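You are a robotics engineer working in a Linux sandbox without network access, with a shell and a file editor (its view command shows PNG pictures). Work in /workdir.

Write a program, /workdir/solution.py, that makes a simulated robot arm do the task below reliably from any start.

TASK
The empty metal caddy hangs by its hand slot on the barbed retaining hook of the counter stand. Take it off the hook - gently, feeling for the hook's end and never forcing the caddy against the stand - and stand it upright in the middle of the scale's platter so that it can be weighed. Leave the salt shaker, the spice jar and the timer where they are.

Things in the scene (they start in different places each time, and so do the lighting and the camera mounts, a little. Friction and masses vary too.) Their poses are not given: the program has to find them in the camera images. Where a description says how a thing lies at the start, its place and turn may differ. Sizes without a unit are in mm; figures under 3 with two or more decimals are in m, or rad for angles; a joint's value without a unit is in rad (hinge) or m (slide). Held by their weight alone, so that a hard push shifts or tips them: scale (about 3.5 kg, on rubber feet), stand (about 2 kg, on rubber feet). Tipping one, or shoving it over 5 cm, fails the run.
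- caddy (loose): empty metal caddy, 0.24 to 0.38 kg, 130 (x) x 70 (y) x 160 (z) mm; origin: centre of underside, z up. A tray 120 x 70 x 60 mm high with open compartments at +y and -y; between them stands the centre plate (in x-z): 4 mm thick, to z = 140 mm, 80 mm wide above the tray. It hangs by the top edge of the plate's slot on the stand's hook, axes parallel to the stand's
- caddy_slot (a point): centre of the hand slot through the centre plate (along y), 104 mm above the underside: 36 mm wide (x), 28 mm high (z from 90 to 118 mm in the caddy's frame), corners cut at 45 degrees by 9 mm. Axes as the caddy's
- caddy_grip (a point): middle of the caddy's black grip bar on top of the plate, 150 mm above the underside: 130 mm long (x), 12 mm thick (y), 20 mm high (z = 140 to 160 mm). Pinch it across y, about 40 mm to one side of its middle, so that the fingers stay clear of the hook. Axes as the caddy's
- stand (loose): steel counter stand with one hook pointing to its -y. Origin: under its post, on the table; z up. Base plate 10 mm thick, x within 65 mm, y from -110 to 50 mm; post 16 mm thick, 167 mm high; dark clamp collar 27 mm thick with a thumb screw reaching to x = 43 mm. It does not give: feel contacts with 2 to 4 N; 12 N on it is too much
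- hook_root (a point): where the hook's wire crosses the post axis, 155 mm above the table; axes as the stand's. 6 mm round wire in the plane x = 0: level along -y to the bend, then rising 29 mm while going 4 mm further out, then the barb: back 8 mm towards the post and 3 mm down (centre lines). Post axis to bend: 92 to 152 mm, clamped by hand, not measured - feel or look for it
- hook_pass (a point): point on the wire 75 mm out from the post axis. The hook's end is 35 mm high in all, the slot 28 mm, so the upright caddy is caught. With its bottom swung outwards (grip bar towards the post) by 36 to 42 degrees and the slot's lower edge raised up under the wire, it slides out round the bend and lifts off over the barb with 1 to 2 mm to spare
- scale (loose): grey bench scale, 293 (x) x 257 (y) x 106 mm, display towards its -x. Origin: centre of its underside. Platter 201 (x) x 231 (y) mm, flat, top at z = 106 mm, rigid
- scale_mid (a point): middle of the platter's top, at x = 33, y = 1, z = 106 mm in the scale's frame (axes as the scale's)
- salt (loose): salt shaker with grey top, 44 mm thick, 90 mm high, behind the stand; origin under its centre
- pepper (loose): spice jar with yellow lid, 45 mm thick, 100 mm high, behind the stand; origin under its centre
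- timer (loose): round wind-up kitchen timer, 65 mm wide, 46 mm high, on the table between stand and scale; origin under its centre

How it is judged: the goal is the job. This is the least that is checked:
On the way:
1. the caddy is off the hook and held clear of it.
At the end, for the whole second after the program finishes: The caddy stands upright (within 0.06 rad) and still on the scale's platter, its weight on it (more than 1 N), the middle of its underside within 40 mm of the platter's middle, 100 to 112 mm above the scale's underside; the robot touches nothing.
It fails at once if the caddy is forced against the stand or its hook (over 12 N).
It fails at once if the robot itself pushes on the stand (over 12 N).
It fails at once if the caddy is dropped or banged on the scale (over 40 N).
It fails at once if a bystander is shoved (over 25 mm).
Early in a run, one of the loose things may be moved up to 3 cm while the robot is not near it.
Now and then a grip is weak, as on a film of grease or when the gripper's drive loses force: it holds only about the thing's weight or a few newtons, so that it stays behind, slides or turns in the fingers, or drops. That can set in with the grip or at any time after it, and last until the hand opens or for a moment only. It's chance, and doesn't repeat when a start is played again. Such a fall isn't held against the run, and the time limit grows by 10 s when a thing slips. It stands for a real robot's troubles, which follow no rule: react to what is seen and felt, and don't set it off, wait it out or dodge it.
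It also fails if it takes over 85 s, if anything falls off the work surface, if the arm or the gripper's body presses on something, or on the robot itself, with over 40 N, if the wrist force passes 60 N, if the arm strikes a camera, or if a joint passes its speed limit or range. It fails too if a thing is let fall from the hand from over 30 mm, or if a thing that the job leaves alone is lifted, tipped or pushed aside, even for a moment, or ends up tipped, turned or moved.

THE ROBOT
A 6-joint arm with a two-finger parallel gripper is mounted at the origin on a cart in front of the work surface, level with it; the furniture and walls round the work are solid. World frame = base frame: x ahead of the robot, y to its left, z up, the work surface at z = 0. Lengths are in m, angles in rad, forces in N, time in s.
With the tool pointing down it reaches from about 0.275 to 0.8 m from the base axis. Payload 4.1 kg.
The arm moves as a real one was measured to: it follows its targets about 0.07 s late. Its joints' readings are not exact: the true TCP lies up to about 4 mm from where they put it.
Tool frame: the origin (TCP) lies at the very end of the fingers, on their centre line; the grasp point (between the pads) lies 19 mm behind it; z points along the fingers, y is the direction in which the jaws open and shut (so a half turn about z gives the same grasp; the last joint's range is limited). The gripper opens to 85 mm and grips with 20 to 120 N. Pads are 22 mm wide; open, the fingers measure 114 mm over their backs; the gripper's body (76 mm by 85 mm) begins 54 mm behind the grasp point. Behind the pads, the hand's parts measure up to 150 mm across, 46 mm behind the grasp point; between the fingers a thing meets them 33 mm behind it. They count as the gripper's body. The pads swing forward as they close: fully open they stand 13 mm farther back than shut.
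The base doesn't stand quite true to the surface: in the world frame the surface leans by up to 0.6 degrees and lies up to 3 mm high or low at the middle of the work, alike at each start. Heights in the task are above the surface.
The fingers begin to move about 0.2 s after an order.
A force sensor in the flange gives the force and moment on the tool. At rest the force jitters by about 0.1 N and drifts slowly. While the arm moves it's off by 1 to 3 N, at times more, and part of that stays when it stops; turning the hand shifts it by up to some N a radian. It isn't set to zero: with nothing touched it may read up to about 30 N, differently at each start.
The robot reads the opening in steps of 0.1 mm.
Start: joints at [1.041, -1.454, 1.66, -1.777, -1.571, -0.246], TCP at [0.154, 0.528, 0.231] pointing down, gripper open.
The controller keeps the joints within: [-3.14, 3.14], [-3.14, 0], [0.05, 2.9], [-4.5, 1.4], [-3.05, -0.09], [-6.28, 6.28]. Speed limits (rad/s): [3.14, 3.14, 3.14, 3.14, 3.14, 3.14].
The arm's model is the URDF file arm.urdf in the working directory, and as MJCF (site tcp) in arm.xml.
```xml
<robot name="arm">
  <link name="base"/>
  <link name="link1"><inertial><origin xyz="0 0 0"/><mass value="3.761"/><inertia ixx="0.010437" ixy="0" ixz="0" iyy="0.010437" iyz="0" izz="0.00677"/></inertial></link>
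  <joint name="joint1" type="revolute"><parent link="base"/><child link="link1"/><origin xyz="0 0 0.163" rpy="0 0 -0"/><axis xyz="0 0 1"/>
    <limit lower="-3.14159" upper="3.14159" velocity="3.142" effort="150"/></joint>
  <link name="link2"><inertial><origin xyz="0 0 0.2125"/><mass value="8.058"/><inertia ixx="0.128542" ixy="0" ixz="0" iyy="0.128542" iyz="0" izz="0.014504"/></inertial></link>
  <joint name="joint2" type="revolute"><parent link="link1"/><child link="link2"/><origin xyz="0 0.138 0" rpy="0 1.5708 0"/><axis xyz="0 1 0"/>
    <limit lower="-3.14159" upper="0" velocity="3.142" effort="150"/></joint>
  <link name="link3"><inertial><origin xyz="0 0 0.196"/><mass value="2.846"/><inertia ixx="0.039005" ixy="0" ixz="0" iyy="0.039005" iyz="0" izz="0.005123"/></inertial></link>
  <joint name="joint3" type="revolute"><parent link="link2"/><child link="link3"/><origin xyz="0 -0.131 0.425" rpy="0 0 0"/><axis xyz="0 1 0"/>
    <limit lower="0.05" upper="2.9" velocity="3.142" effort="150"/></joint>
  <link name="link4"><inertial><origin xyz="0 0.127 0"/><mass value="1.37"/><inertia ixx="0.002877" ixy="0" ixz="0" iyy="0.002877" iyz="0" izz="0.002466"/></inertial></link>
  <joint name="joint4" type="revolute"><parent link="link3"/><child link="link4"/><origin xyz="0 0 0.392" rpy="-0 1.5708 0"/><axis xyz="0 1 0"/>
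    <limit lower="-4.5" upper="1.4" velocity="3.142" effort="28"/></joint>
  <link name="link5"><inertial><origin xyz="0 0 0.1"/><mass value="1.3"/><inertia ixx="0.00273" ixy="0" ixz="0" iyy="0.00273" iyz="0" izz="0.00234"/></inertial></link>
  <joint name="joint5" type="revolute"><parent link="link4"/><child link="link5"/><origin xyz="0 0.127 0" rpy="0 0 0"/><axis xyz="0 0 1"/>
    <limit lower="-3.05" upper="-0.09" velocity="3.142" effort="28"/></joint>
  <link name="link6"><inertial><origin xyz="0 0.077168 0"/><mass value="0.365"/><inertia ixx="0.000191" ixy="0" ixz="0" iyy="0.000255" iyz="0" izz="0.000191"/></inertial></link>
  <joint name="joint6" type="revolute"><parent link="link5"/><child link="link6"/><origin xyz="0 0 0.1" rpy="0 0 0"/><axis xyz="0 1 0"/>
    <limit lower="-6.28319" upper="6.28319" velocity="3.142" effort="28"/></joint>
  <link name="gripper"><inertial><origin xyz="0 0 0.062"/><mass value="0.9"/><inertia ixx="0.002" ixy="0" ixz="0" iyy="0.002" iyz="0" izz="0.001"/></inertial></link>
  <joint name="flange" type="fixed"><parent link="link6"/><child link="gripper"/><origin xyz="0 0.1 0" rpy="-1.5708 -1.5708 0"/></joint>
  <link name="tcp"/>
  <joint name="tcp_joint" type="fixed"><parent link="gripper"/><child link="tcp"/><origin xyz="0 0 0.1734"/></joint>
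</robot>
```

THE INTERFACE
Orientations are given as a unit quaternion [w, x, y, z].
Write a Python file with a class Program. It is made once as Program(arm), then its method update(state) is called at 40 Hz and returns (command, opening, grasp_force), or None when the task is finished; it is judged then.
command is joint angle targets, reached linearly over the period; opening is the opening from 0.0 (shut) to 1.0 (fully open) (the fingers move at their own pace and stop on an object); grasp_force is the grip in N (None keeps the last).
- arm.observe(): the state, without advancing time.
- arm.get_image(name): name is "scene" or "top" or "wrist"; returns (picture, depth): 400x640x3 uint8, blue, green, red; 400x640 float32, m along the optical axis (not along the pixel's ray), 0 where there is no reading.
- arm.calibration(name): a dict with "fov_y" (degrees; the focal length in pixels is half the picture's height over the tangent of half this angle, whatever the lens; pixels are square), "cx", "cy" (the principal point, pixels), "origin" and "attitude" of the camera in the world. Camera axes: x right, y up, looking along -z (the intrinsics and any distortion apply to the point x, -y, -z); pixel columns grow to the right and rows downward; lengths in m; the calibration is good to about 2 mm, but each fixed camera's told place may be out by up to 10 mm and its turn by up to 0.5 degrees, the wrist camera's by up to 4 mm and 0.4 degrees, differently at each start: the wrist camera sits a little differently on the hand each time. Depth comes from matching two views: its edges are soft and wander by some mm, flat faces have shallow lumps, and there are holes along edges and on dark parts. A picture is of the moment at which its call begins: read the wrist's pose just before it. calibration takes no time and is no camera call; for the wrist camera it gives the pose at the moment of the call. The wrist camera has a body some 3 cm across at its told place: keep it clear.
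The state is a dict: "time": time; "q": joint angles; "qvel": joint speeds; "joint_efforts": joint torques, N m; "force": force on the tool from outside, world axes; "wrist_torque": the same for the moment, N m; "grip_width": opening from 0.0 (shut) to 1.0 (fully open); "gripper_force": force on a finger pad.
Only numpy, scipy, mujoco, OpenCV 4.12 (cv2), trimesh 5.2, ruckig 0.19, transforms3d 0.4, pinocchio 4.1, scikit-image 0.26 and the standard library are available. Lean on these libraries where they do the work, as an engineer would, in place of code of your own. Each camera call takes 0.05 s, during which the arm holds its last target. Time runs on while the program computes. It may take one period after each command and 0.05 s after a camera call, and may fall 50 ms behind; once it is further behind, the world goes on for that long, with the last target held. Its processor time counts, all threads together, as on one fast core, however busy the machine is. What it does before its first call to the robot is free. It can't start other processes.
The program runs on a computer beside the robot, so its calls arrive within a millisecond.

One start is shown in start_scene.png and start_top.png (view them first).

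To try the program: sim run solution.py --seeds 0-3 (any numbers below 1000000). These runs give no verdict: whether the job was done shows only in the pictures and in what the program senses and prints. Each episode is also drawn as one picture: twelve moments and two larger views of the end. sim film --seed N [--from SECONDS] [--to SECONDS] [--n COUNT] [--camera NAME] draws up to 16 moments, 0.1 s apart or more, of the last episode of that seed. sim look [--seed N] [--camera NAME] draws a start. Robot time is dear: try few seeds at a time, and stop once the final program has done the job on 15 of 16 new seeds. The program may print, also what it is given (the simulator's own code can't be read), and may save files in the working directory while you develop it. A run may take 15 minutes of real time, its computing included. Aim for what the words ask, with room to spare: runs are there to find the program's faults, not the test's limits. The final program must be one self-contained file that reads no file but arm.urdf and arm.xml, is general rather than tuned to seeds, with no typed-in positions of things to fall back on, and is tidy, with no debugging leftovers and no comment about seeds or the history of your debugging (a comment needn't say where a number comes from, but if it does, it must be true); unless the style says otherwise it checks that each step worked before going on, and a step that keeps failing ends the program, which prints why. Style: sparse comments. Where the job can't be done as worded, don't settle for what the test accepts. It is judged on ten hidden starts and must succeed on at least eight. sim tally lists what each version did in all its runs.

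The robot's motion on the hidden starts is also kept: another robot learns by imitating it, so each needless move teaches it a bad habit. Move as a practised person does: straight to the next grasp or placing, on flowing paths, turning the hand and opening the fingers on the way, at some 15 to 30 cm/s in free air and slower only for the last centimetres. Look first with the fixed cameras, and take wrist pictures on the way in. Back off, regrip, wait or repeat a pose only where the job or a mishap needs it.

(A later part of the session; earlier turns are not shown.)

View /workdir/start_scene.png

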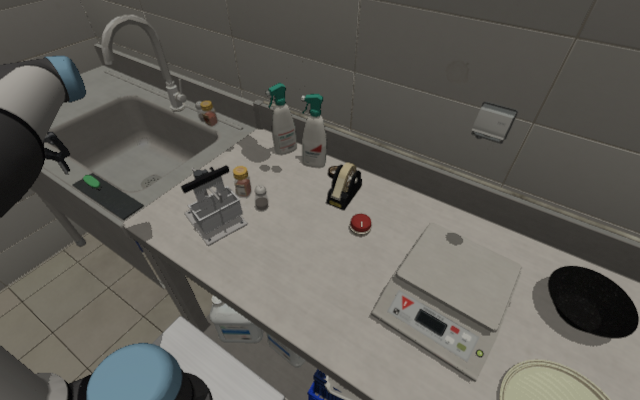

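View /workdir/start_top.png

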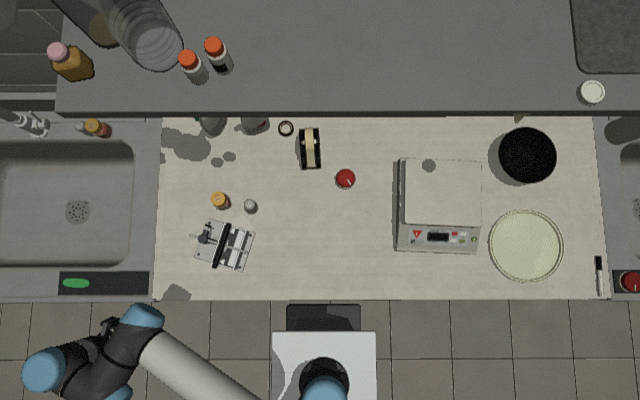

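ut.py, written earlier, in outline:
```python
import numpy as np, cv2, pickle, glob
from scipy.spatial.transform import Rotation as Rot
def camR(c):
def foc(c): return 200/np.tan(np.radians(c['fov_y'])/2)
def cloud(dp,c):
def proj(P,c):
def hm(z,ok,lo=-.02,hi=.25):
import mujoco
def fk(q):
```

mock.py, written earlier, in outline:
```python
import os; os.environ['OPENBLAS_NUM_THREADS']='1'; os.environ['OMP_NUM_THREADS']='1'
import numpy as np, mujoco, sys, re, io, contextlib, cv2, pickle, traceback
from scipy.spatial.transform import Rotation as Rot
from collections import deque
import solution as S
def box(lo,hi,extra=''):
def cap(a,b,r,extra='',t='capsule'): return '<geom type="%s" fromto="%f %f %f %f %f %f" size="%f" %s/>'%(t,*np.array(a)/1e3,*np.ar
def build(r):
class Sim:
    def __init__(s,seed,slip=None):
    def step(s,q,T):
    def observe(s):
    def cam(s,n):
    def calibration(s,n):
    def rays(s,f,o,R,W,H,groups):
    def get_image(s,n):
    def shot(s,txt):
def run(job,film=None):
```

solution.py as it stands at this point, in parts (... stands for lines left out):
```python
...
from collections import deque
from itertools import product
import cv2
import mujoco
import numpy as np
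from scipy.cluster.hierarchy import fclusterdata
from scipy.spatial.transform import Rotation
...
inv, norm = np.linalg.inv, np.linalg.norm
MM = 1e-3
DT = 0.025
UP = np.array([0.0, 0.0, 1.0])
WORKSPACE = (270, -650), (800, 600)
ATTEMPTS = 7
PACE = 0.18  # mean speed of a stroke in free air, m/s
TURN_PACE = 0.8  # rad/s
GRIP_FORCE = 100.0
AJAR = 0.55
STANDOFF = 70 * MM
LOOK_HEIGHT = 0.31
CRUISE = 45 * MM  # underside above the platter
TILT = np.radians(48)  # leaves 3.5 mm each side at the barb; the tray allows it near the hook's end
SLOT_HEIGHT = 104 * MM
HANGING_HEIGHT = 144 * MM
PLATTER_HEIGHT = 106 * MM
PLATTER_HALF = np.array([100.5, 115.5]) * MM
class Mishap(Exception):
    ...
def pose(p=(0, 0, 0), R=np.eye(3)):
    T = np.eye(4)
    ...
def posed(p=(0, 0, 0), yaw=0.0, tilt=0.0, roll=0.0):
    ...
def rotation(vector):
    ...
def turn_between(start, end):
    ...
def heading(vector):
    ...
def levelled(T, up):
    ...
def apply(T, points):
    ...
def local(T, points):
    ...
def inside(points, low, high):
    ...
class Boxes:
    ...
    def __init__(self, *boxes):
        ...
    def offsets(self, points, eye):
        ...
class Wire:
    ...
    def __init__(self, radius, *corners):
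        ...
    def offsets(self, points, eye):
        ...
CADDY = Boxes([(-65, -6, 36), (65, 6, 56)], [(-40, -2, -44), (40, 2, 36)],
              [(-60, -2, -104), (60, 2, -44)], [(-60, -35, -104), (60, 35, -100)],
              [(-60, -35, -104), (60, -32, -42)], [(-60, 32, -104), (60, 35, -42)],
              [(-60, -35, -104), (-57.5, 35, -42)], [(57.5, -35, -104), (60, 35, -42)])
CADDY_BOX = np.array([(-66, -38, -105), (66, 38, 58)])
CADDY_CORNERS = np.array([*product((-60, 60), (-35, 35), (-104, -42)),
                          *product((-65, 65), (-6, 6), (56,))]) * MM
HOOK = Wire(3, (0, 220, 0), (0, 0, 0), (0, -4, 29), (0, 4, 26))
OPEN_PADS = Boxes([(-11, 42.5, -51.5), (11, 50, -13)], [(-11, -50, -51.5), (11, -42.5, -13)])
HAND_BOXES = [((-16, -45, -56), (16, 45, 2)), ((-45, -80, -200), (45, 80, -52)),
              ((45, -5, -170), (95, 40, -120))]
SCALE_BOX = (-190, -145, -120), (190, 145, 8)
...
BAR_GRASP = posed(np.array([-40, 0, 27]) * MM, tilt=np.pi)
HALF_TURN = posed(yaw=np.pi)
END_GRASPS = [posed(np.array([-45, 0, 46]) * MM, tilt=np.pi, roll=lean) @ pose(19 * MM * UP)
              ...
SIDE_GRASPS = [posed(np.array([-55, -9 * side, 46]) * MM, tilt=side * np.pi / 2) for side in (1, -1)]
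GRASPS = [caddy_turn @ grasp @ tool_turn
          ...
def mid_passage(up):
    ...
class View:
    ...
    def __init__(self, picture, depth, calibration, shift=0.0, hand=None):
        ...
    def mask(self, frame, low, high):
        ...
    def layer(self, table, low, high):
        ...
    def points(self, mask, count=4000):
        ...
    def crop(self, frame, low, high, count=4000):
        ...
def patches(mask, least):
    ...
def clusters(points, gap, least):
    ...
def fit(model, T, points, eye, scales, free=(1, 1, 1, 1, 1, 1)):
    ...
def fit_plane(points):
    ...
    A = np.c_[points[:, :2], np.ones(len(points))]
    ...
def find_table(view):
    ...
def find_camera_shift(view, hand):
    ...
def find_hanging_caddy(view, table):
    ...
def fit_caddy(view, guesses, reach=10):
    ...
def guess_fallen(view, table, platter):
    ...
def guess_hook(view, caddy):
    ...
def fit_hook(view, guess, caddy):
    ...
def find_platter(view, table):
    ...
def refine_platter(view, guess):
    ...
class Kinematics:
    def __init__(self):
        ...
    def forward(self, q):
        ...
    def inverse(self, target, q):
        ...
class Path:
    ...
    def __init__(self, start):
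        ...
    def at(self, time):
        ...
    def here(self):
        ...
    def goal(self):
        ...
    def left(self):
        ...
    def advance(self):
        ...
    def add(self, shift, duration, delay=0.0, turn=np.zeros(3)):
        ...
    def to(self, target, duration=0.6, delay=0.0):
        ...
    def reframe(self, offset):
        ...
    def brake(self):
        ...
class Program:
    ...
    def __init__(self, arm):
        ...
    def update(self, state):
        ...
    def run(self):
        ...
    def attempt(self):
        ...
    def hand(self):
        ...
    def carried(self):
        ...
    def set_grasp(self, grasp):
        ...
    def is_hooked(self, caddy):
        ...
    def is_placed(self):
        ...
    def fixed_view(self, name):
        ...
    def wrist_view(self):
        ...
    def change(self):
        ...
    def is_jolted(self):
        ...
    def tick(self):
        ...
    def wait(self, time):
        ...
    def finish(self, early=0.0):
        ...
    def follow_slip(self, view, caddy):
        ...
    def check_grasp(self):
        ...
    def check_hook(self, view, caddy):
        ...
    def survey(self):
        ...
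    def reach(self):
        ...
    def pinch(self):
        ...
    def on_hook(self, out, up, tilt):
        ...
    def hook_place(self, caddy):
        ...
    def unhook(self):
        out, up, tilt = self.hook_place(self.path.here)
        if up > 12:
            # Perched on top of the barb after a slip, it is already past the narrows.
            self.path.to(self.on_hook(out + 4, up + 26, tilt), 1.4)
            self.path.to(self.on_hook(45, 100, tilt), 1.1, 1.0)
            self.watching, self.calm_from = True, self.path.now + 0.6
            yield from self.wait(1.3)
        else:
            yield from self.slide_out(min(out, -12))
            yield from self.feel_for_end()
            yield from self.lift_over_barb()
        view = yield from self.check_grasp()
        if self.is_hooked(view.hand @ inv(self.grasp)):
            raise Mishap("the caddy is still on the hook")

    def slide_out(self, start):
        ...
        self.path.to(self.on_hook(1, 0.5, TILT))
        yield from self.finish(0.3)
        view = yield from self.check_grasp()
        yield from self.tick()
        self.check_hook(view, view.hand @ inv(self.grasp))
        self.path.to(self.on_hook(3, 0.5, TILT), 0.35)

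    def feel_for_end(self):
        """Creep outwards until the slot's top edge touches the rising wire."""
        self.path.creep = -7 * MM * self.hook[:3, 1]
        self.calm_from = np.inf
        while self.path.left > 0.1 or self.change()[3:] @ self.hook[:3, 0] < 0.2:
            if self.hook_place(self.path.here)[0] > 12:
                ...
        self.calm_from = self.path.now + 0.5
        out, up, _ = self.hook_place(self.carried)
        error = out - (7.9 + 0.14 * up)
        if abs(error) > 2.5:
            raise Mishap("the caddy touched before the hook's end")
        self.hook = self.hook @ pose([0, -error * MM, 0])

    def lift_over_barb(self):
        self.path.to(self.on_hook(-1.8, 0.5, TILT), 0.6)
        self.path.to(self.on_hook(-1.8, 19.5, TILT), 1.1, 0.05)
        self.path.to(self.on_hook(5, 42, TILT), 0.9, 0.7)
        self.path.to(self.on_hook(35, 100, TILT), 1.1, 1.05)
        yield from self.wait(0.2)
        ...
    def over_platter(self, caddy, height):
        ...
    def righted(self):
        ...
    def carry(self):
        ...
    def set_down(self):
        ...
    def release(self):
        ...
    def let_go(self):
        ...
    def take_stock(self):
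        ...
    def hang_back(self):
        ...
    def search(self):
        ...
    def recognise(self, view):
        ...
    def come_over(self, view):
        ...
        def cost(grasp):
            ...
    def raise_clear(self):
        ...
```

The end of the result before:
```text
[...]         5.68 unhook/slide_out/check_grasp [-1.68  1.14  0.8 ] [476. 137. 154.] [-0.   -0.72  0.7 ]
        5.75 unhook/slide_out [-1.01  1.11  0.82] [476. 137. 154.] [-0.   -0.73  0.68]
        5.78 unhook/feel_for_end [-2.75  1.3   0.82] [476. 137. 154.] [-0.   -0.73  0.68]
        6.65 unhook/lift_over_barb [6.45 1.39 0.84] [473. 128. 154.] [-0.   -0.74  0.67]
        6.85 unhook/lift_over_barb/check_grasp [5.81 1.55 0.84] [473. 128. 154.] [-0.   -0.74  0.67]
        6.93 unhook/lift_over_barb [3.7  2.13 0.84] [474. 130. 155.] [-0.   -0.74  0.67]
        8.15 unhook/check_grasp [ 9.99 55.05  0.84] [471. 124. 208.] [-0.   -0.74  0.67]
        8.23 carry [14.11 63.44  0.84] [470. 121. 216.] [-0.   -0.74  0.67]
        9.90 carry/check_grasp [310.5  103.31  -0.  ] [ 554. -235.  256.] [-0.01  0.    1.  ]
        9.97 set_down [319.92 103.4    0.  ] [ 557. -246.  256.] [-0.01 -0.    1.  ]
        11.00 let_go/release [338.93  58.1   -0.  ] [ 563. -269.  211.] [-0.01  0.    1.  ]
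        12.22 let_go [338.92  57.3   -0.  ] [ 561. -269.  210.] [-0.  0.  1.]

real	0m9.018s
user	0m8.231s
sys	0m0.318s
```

```bash
cd /workdir; sed -i 's/    mask &= ~view.mask(platter, \*SCALE_BOX) | .*/    mask \&= ~view.mask(platter, *SCALE_BOX)/' solution.py; time python3 mock.py slip 0 48 -0.3 7.2
```

```text
OK   0 ('drive', 0.99, 0.38, 1.7) t=20.4 off=3 qv=1.4 up=[-0.  0.  1.] {}
      4.8 s: the grip gave way
OK   1 ('grease', 4.23, 0.28, 1.04) t=28.7 off=1 qv=1.5 up=[0. 0. 1.] {'caddy-stand': (72.8, 9.2)}
      6.0 s: the caddy bumped into something | 13.8 s: the caddy slipped
FAIL 2 ('drive', -0.18, 0.16, 1.83) t=67.9 off=387 qv=0.8 up=[-0.  -0.7  0.7] {'caddy-stand': (9.0, 57.1)}
      6.5 s: the caddy bumped into something | 16.6 s: the caddy bumped into something | 26.7 s: the caddy bumped into something | 36.9 s: the caddy bumped into something | 46.9 s: the caddy bumped into something | 57.1 s: the caddy bumped into something | 67.2 s: the caddy bumped into something | Giving up after 7 attempts.
FAIL 3 ('drive', 2.38, 99, 1.27) t=8.6 off=345 qv=0.8 up=[ 0.  -0.5  0.9] {}
      6.1 s: the grip gave way | 6.3 s: the caddy can't be made out between the fingers | 6.6 s: the caddy can't be made out between the fingers | 6.9 s: the caddy can't be made out between the fingers | 7.2 s: the caddy can't be made out between the fingers | 7.5 s: the caddy can't be made out between the fingers | 7.8 s: the caddy can't be made out between the fingers | Giving up after 7 attempts.
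FAIL 4 ('grease', 1.63, 99, 1.59) t=69.3 off=404 qv=1.1 up=[-0.  -0.7  0.7] {'caddy-stand': (17.1, 61.4)}
      6.0 s: the caddy slipped | 16.4 s: the caddy bumped into something | 26.9 s: the caddy bumped into something | 37.3 s: the caddy bumped into something | 47.7 s: the caddy bumped into something | 58.1 s: the caddy bumped into something | 68.6 s: the caddy bumped into something | Giving up after 7 attempts.
OK   5 ('drive', 0.68, 99, 1.26) t=20.1 off=2 qv=1.1 up=[0. 0. 1.] {}
      4.5 s: the grip gave way
OK   6 ('grease', 6.68, 99, 1.57) t=12.5 off=2 qv=1.4 up=[-0.  0.  1.] {}
      
FAIL 7 ('drive', 4.21, 99, 1.09) t=10.6 off=617 qv=0.8 up=[-0.6  0.1  0.8] {}
      7.9 s: the grip gave way | 8.3 s: the grip gave way | 8.6 s: the grip gave way | 8.9 s: the caddy can't be made out between the fingers | 9.3 s: the grip gave way | 9.6 s: the grip gave way | 9.9 s: the grip gave way | Giving up after 7 attempts.
FAIL 8 ('grease', 5.82, 99, 1.04) t=12.8 off=323 qv=1.4 up=[-0. -1. -0.] {'caddy-table': (13.1, 12.0)}
      9.6 s: the caddy slipped | 10.8 s: the grip gave way | 11.1 s: the grip gave way | 11.4 s: the grip gave way | 11.6 s: the grip gave way | 11.9 s: the grip gave way | 12.1 s: the grip gave way | Giving up after 7 attempts.
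OK   9 ('grease', 5.8, 99, 1.98) t=16.1 off=3 qv=1.2 up=[0. 0. 1.] {}
      9.9 s: the caddy slipped
FAIL 10 ('drive', 2.15, 99, 1.14) t=55.5 off=392 qv=1.1 up=[-0.  -0.5  0.9] {'caddy-timer': (63.4, 33.0), 'caddy-tape': (43.7, 5.8)}
      5.7 s: the caddy bumped into something | 14.0 s: the caddy bumped into something | 22.0 s: the caddy bumped into something | 30.2 s: the caddy bumped into something | 38.4 s: the caddy bumped into something | 46.5 s: the caddy bumped into something | 54.7 s: the caddy bumped into something | Giving up after 7 attempts.
FAIL 11 ('drive', 3.72, 99, 1.98) t=66.8 off=436 qv=0.8 up=[-0.  -0.7  0.7] {}
      6.2 s: the caddy bumped into something | 16.2 s: the caddy bumped into something | 26.1 s: the caddy bumped into something | 36.1 s: the caddy bumped into something | 46.1 s: the caddy bumped into something | 56.1 s: the caddy bumped into something | 66.1 s: the caddy bumped into something | Giving up after 7 attempts.
OK   12 ('grease', 3.92, 99, 0.9) t=32.8 off=3 qv=1.4 up=[0. 0. 1.] {}
      6.1 s: the caddy bumped into something | 16.2 s: the caddy bumped into something
OK   13 ('drive', 5.55, 99, 1.83) t=22.2 off=3 qv=1.2 up=[0. 0. 1.] {}
      5.5 s: the caddy bumped into something
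FAIL 14 ('grease', 0.29, 0.36, 1.34) t=64.5 off=292 qv=1.2 up=[-0.  -0.7  0.7] {'caddy-stand': (8.1, 33.5)}
      4.5 s: the caddy slipped | 13.2 s: the caddy bumped into something | 23.3 s: the caddy bumped into something | 33.5 s: the caddy bumped into something | 43.6 s: the caddy bumped into something | 53.7 s: the caddy bumped into something | 63.8 s: the caddy bumped into something | Giving up after 7 attempts.
FAIL 15 ('drive', 4.09, 99, 1.99) t=10.4 off=480 qv=0.7 up=[-0.4 -0.   0.9] {}
      7.8 s: the grip gave way | 8.1 s: the caddy can't be made out between the fingers | 8.5 s: the grip gave way | 8.8 s: the grip gave way | 9.0 s: the caddy can't be made out between the fingers | 9.3 s: the caddy can't be made out between the fingers | 9.6 s: the caddy can't be made out between the fingers | Giving up after 7 attempts.
OK   16 ('drive', 4.25, 99, 0.91) t=24.7 off=9 qv=1.6 up=[-0.  0.  1.] {}
      6.7 s: the caddy bumped into something
FAIL 17 ('drive', 3.02, 99, 1.5) t=9.7 off=351 qv=0.8 up=[ 0.  -0.5  0.9] {}
      7.1 s: the grip gave way | 7.4 s: the caddy can't be made out between the fingers | 7.7 s: the caddy can't be made out between the fingers | 8.0 s: the caddy can't be made out between the fingers | 8.3 s: the caddy can't be made out between the fingers | 8.6 s: the caddy can't be made out between the fingers | 8.9 s: the caddy can't be made out between the fingers | Giving up after 7 attempts.
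OK   18 ('drive', 5.86, 0.49, 1.52) t=15.7 off=3 qv=1.4 up=[0. 0. 1.] {}
      9.4 s: the grip gave way
OK   19 ('drive', 3.11, 0.45, 1.78) t=23.5 off=2 qv=1.4 up=[-0.  0.  1.] {'caddy-stand': (14.4, 7.0)}
      6.5 s: the grip gave way | 6.8 s: the caddy can't be made out between the fingers
OK   20 ('grease', 2.67, 99, 1.79) t=22.6 off=1 qv=1.6 up=[-0.  0.  1.] {'caddy-stand': (8.3, 3.6)}
      6.1 s: the caddy bumped into something
FAIL 21 ('drive', 1.83, 0.11, 1.65) t=68.6 off=396 qv=0.8 up=[-0.  -0.7  0.7] {'caddy-stand': (24.6, 29.6)}
      5.7 s: the grip gave way | 16.0 s: the caddy bumped into something | 26.4 s: the caddy bumped into something | 36.8 s: the caddy bumped into something | 47.1 s: the caddy bumped into something | 57.5 s: the caddy bumped into something | 67.9 s: the caddy bumped into something | Giving up after 7 attempts.
OK   22 ('grease', 0.31, 99, 0.94) t=38.7 off=5 qv=1.5 up=[-0.  0.  1.] {}
      4.1 s: the caddy slipped | 12.7 s: the caddy bumped into something | 22.8 s: the caddy bumped into something
FAIL 23 ('drive', 6.59, 99, 1.58) t=13.0 off=42 qv=1.2 up=[-0.3  0.   1. ] {}
      10.3 s: the grip gave way | 10.6 s: the grip gave way | 11.0 s: the grip gave way | 11.3 s: the grip gave way | 11.6 s: the grip gave way | 11.9 s: the grip gave way | 12.3 s: the grip gave way | Giving up after 7 attempts.
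FAIL 24 ('grease', 6.49, 99, 1.7) t=69.2 off=275 qv=0.8 up=[-0.  -0.7  0.7] {'caddy-stand': (23.6, 40.8)}
      6.6 s: the caddy bumped into something | 16.9 s: the caddy bumped into something | 27.3 s: the caddy bumped into something | 37.6 s: the caddy bumped into something | 47.8 s: the caddy bumped into something | 58.2 s: the caddy bumped into something | 68.5 s: the caddy bumped into something | Giving up after 7 attempts.
FAIL 25 ('drive', 1.64, 99, 1.86) t=8.1 off=269 qv=0.8 up=[-0.1 -0.5  0.9] {}
      5.5 s: the grip gave way | 5.8 s: the caddy can't be made out between the fingers | 6.1 s: the caddy can't be made out between the fingers | 6.4 s: the caddy can't be made out between the fingers | 6.7 s: the caddy can't be made out between the fingers | 7.0 s: the caddy can't be made out between the fingers | 7.3 s: the caddy can't be made out between the fingers | Giving up after 7 attempts.
OK   26 ('drive', 4.42, 0.15, 1.11) t=28.7 off=3 qv=1.6 up=[0. 0. 1.] {'caddy-stand': (67.0, 9.6)}
      6.3 s: the caddy bumped into something | 14.2 s: the caddy slipped
FAIL 27 ('drive', 4.16, 99, 0.84) t=10.8 off=529 qv=0.7 up=[-0.6  0.1  0.8] {}
      8.1 s: the grip gave way | 8.5 s: the grip gave way | 8.7 s: the caddy can't be made out between the fingers | 9.1 s: the grip gave way | 9.4 s: the caddy can't be made out between the fingers | 9.7 s: the grip gave way | 10.0 s: the grip gave way | Giving up after 7 attempts.
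OK   28 ('drive', 3.92, 99, 0.81) t=34.1 off=7 qv=1.2 up=[0. 0. 1.] {'caddy-stand': (16.6, 20.5)}
      6.8 s: the caddy bumped into something | 17.2 s: the caddy bumped into something
FAIL 29 ('drive', 2.6, 0.36, 1.02) t=58.4 off=364 qv=0.8 up=[-0.  -0.7  0.7] {'caddy-stand': (24.2, 6.5)}
      6.1 s: the grip gave way | 6.4 s: the caddy can't be made out between the fingers | 16.6 s: the caddy bumped into something | 26.9 s: the caddy bumped into something | 37.2 s: the caddy bumped into something | 47.4 s: the caddy bumped into something | 57.6 s: the caddy bumped into something | Giving up after 7 attempts.
OK   30 ('drive', 5.87, 0.1, 1.02) t=22.8 off=2 qv=1.5 up=[-0.  0.  1.] {}
      6.3 s: the caddy bumped into something
FAIL 31 ('grease', -0.11, 99, 1.49) t=64.8 off=384 qv=1.2 up=[-0.  -0.7  0.7] {'caddy-stand': (8.6, 64.2)}
      4.7 s: the caddy slipped | 13.4 s: the caddy bumped into something | 23.5 s: the caddy bumped into something | 33.7 s: the caddy bumped into something | 43.8 s: the caddy bumped into something | 54.0 s: the caddy bumped into something | 64.1 s: the caddy bumped into something | Giving up after 7 attempts.
FAIL 32 ('drive', 6.83, 0.36, 1.61) t=67.8 off=332 qv=0.7 up=[-0.  -0.7  0.7] {}
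      6.2 s: the caddy bumped into something | 16.4 s: the caddy bumped into something | 26.5 s: the caddy bumped into something | 36.6 s: the caddy bumped into something | 46.7 s: the caddy bumped into something | 56.9 s: the caddy bumped into something | 67.0 s: the caddy bumped into something | Giving up after 7 attempts.
FAIL 33 ('grease', 1.46, 0.5, 1.66) t=65.6 off=366 qv=1.0 up=[-0.  -0.7  0.7] {}
      5.4 s: the caddy bumped into something | 15.3 s: the caddy bumped into something | 25.2 s: the caddy bumped into something | 35.2 s: the caddy bumped into something | 45.0 s: the caddy bumped into something | 55.0 s: the caddy bumped into something | 64.9 s: the caddy bumped into something | Giving up after 7 attempts.
OK   34 ('drive', 6.25, 0.47, 1.55) t=44.9 off=4 qv=1.6 up=[0. 0. 1.] {'caddy-stand': (38.7, 9.4)}
      6.2 s: the caddy bumped into something | 16.5 s: the caddy bumped into something | 26.8 s: the caddy bumped into something
FAIL 35 ('drive', 0.91, 0.11, 1.9) t=63.7 off=377 qv=0.8 up=[ 0.  -0.7  0.7] {'caddy-stand': (10.9, 43.2)}
      4.6 s: the grip gave way | 13.5 s: the caddy bumped into something | 23.4 s: the caddy bumped into something | 33.3 s: the caddy bumped into something | 43.1 s: the caddy bumped into something | 53.1 s: the caddy bumped into something | 63.0 s: the caddy bumped into something | Giving up after 7 attempts.
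FAIL 36 ('grease', 2.55, 99, 1.93) t=67.0 off=349 qv=0.8 up=[-0.  -0.7  0.7] {'caddy-stand': (10.6, 56.4)}
      6.3 s: the caddy bumped into something | 16.3 s: the caddy bumped into something | 26.3 s: the caddy bumped into something | 36.3 s: the caddy bumped into something | 46.3 s: the caddy bumped into something | 56.3 s: the caddy bumped into something | 66.2 s: the caddy bumped into something | Giving up after 7 attempts.
OK   37 ('grease', 5.71, 99, 0.85) t=12.0 off=38 qv=1.5 up=[-0. -0.  1.] {}
      9.7 s: the grip gave way | 10.0 s: the grip gave way | 10.2 s: the grip gave way | 10.5 s: the grip gave way | 10.7 s: the grip gave way | 11.0 s: the grip gave way | 11.2 s: the grip gave way | Giving up after 7 attempts.
FAIL 38 ('grease', 2.02, 99, 1.35) t=67.5 off=282 qv=0.9 up=[-0.  -0.7  0.7] {'caddy-stand': (10.0, 46.6)}
      6.1 s: the caddy bumped into something | 16.2 s: the caddy bumped into something | 26.3 s: the caddy bumped into something | 36.5 s: the caddy bumped into something | 46.5 s: the caddy bumped into something | 56.7 s: the caddy bumped into something | 66.8 s: the caddy bumped into something | Giving up after 7 attempts.
OK   39 ('grease', 0.44, 99, 1.26) t=19.4 off=5 qv=1.3 up=[0. 0. 1.] {}
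      4.3 s: the caddy bumped into something
FAIL 40 ('drive', 3.3, 0.31, 1.71) t=63.3 off=428 qv=0.8 up=[-0.  -0.7  0.7] {'caddy-stand': (11.8, 7.5)}
      6.4 s: the caddy bumped into something | 14.2 s: the caddy slipped | 22.8 s: the caddy bumped into something | 32.7 s: the caddy bumped into something | 42.7 s: the caddy bumped into something | 52.6 s: the caddy bumped into something | 62.6 s: the caddy bumped into something | Giving up after 7 attempts.
OK   41 ('grease', 5.56, 0.38, 1.62) t=16.1 off=5 qv=1.3 up=[-0.  0.  1.] {}
      9.8 s: the caddy slipped
FAIL 42 ('drive', 2.71, 0.45, 1.33) t=61.2 off=327 qv=0.8 up=[-0.  -0.7  0.7] {'caddy-tape': (21.5, 6.1)}
      6.1 s: the caddy bumped into something | 15.2 s: the caddy bumped into something | 24.2 s: the caddy bumped into something | 33.3 s: the caddy bumped into something | 42.3 s: the caddy bumped into something | 51.4 s: the caddy bumped into something | 60.4 s: the caddy bumped into something | Giving up after 7 attempts.
FAIL 43 ('drive', 2.49, 99, 1.7) t=9.0 off=269 qv=0.7 up=[-0.  -0.5  0.9] {}
      6.5 s: the grip gave way | 6.7 s: the caddy can't be made out between the fingers | 7.0 s: the caddy can't be made out between the fingers | 7.3 s: the caddy can't be made out between the fingers | 7.6 s: the caddy can't be made out between the fingers | 7.9 s: the caddy can't be made out between the fingers | 8.2 s: the caddy can't be made out between the fingers | Giving up after 7 attempts.
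FAIL 44 ('drive', 0.47, 99, 1.84) t=65.1 off=343 qv=0.9 up=[ 0.  -0.7  0.7] {'caddy-stand': (8.9, 64.4)}
      4.2 s: the grip gave way | 13.0 s: the caddy bumped into something | 23.3 s: the caddy bumped into something | 33.5 s: the caddy bumped into something | 43.8 s: the caddy bumped into something | 54.1 s: the caddy bumped into something | 64.3 s: the caddy bumped into something | Giving up after 7 attempts.
FAIL 45 ('grease', 6.14, 99, 1.91) t=70.0 off=302 qv=0.8 up=[-0.  -0.7  0.7] {'caddy-stand': (23.7, 30.9)}
      6.8 s: the caddy bumped into something | 17.2 s: the caddy bumped into something | 27.7 s: the caddy bumped into something | 38.1 s: the caddy bumped into something | 48.5 s: the caddy bumped into something | 58.9 s: the caddy bumped into something | 69.3 s: the caddy bumped into something | Giving up after 7 attempts.
OK   46 ('drive', 1.97, 0.38, 1.47) t=31.8 off=2 qv=1.5 up=[0. 0. 1.] {'caddy-timer': (6.7, 6.2)}
      6.1 s: the grip gave way | 16.0 s: the caddy bumped into something
OK   47 ('grease', 5.8, 99, 1.36) t=16.4 off=6 qv=1.1 up=[-0.  0.  1.] {}
      10.0 s: the caddy slipped

real	3m59.467s
user	14m6.788s
sys	0m1.240s
```

```bash
cd /workdir; cat > v10.py <<'E'
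from solution import *
import ut,pickle,sys,glob
np.set_printoptions(precision=1,suppress=True,linewidth=170)
for f in sorted(glob.glob('data/r*')):
    log,pics=pickle.load(open(f,'rb')); K=log[-1]['hook']; w=[p for p in pics if p[0]=='wrist'][1:5]
    P=[]
    for n,im,dp,c,st in w:
        H=pose(*ut.fk(st['q'])); v=View(im,dp,c,H[:3,:3]@log[-1]['shift'],H); p=v.points(v.layer(pose(),25,300),30000); k=local(K,p)
        P.append(p[~inside(k,(-72,-25,-170),(72,250,80))&(inside(k,(-400,-400,-170),(400,400,300)))&~inside(local(H@inv(BAR_GRASP),p),(-75,-45,-115),(75,45,70))])
    P=np.vstack(P); best=(1,)
    for l in log:
        if l['tag'] in('slide_out','feel_for_end','lift_over_barb','carry'):
            C=pose(*ut.fk(l['q']))@inv(l['grasp']); p=local(C,P); d=norm(p-np.clip(p,[-.06,-.036,-.104],[.06,.036,-.042]),axis=1); i=np.argsort(d)[5]
            if d[i]<best[0]: best=(d[i],l['tag'],P[i]*1000)
    T=P[(P[:,0]>.64)&(abs(P[:,1]-.05)<.07)&(P[:,2]>.055)]
    print(f,K[:2,3]*1000,round(np.degrees(heading(K[:3,0]))),'nearest %.0f'%(best[0]*1000),best[1:], 'tape',np.percentile(T,[1,99],axis=0).ravel()*1000 if len(T)>30 else '')
E
python3 v10.py
cat > dbg.py <<'E'
import mock,solution as S,numpy as np
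s=mock.Sim(2); P=S.Program(s)
np.set_printoptions(precision=2,suppress=True)
while s.d.time<7:
    r=P.update(s.observe()); s.o=r[1]; s.step(r[0],.025)
    if s.d.time>5.9: print(round(s.d.time,2),np.array(P.hook_place(P.carried)),P.change(),s.hist['caddy-stand'][-1])
print(P.camera_shift,s.cerr,P.hook[:3,3])
E
python3 dbg.py
```

```text
data/r1453_7922.pkl [496.3 132.8] -21 nearest 37 ('carry', array([ 503.9, -237. ,  108.9])) tape 
data/r1455_2031.pkl [476.1 213. ] 38 nearest 33 ('carry', array([ 530.9, -206.2,  113. ])) tape [660.3  26.4  55.1 761.5  78.6 119.8]
data/r1536_17847.pkl [447.5  58.8] -21 nearest 52 ('slide_out', array([580.1,  84.5,  35.3])) tape 
data/r1538_597.pkl [575.8 122.8] 1 nearest 29 ('lift_over_barb', array([661.1,  49.3,  54.9])) tape [660.7  10.4  55.1 701.5  70.1 102.2]
data/r1539_3126.pkl [388.5 170.5] -7 nearest 39 ('carry', array([ 403.9, -233.2,  107. ])) tape 
data/r1540_7045.pkl [516.6 224.6] -2 nearest 44 ('slide_out', array([623. , 244.3,  41.9])) tape 
data/r1570_7429.pkl [415.2  54.5] 1 nearest 32 ('carry', array([ 503.1, -189.7,  109.7])) tape 
data/r1578_4175.pkl [519.1 176.5] -11 nearest 54 ('slide_out', array([638. , 189.5,  37.9])) tape 
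data/r1581_434.pkl [556.7 135.7] 15 nearest 31 ('carry', array([ 458.4, -297.4,  115.3])) tape [660.6  11.4  55.1 703.1  70.6 110. ]
data/r1594_7597.pkl [599.5  78.4] 23 nearest 0 ('slide_out', array([678.6,  48.2,  76.3])) tape [664.2  12.9  55.4 744.8  75.2 122.5]
5.9 [ 2.46 -0.47  0.83] [ 0.65  0.36 -0.46  0.05  0.01  0.  ] 0.0
5.93 [ 2.79 -0.46  0.84] [ 0.45  0.14 -0.27  0.04  0.01 -0.  ] 0.0
5.95 [ 3.14 -0.42  0.84] [ 0.58 -0.01 -0.85  0.02  0.03  0.  ] 0.0
5.98 [ 3.48 -0.36  0.84] [ 0.14 -0.45 -0.52  0.01  0.01  0.02] 0.0
6.0 [ 3.81 -0.3   0.84] [-0.15 -0.47 -0.23 -0.    0.    0.01] 0.0
6.03 [ 4.12 -0.24  0.84] [-0.15 -0.43 -0.44 -0.01  0.01  0.01] 0.0
6.05 [ 4.4  -0.19  0.84] [ 0.2  -0.61 -0.24 -0.02  0.01 -0.  ] 0.0
6.08 [ 4.66 -0.16  0.84] [-0.18 -0.46  0.27 -0.01  0.01 -0.01] 0.0
6.1 [ 4.88 -0.14  0.84] [-0.22 -0.22  0.23 -0.01  0.01  0.  ] 0.0
6.13 [ 5.08 -0.14  0.84] [-0.03 -0.08  0.34 -0.    0.01 -0.  ] 0.0
6.15 [ 5.25 -0.14  0.84] [ 0.1   0.43  0.06  0.    0.01 -0.  ] 0.0
6.18 [ 5.43 -0.14  0.84] [ 0.19  0.71  0.26  0.    0.01 -0.01] 0.0
6.2 [ 5.6  -0.14  0.84] [ 0.31  0.76  0.27  0.    0.01 -0.  ] 0.0
6.23 [ 5.77 -0.14  0.84] [ 0.11  0.57  0.17  0.01  0.01 -0.  ] 0.0
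6.25 [ 5.94 -0.14  0.84] [-0.02  0.73  0.35  0.    0.01 -0.01] 0.0
6.28 [ 6.12 -0.14  0.84] [-0.02  0.54  0.11  0.01  0.01 -0.  ] 0.0
6.3 [ 6.29 -0.14  0.84] [-0.24  0.31  0.07  0.01  0.01 -0.  ] 0.0
6.33 [ 6.47 -0.14  0.84] [-0.21  0.15  0.08  0.01  0.   -0.01] 0.0
6.35 [ 6.64 -0.14  0.84] [ 0.01 -0.   -0.29  0.01 -0.   -0.01] 0.0
6.38 [ 6.82 -0.14  0.84] [-0.21  0.19 -0.27  0.01 -0.   -0.  ] 0.0
6.4 [ 6.99 -0.14  0.84] [-0.11  0.18 -0.12  0.01 -0.01 -0.01] 4.907966682154356
6.43 [ 7.16 -0.14  0.84] [-1.44  1.32  0.96  0.07  0.08 -0.02] 5.9158437563962005
6.45 [ 7.88 -0.16  0.84] [-3.88  3.59  2.19  0.23  0.23 -0.04] 7.514156594517096
6.5 s: the caddy bumped into something
6.48 [ 7.91 -0.18  0.84] [-4.76  4.65  2.62  0.3   0.31 -0.05] 8.92096012258987
6.5 [ 7.94 -0.21  0.84] [-5.87  5.59  3.39  0.35  0.38 -0.05] 8.844287386677125
6.53 [ 7.96 -0.22  0.84] [-5.84  5.64  3.43  0.36  0.39 -0.05] 8.591886165776385
6.55 [ 7.96 -0.22  0.84] [-5.53  5.44  3.46  0.35  0.38 -0.05] 8.445848025866109
6.58 [ 7.96 -0.23  0.84] [-5.39  5.26  3.18  0.35  0.37 -0.04] 8.38529760156245
6.6 [ 7.96 -0.23  0.84] [-4.54  4.71  2.74  0.32  0.33 -0.02] 8.329946685943886
6.63 [ 7.96 -0.23  0.84] [-2.71  2.82  1.65  0.21  0.21  0.  ] 8.264361522427231
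6.65 [ 7.96 -0.23  0.84] [-0.88  1.31  0.63  0.1   0.09  0.02] 8.19568218588476
6.68 [ 7.96 -0.23  0.84] [-0.01  0.4   0.14  0.05  0.02  0.03] 8.129390452114874
6.7 [ 7.96 -0.23  0.84] [ 0.26 -0.09 -0.1   0.02 -0.02  0.03] 8.066137654798315
6.78 [ 7.96 -0.23  0.84] [ 0.41 -0.08 -0.18  0.02 -0.02  0.04] 7.8874284355120565
6.8 [ 7.96 -0.24  0.84] [ 0.53 -0.01 -0.48  0.02 -0.03  0.05] 7.8215588495445685
6.83 [ 7.96 -0.24  0.84] [ 0.53  0.01 -0.57  0.02 -0.04  0.06] 7.688346913990048
6.85 [ 7.96 -0.24  0.84] [ 0.58  0.07 -0.61  0.02 -0.04  0.06] 7.363931567064243
6.88 [ 7.96 -0.24  0.84] [ 0.69 -0.05 -0.68  0.02 -0.05  0.06] 6.730189399866961
6.9 [ 7.95 -0.24  0.84] [ 1.08 -0.44 -0.97  0.01 -0.08  0.07] 5.7104918543684935
6.93 [ 7.94 -0.24  0.84] [ 1.89 -1.07 -1.3  -0.01 -0.12  0.1 ] 4.28316843388404
6.95 [ 7.92 -0.24  0.84] [ 2.81 -1.7  -1.84 -0.04 -0.19  0.13] 2.5819063762600747
6.98 [ 7.88 -0.24  0.84] [ 4.08 -2.62 -2.49 -0.08 -0.27  0.18] 0.9902472443214504
7.0 [ 7.84 -0.23  0.84] [ 5.04 -4.24 -2.78 -0.21 -0.32  0.11] 0.0
[0. 0. 0.] [ 0. -0.  0.] [0.48 0.14 0.16]
```

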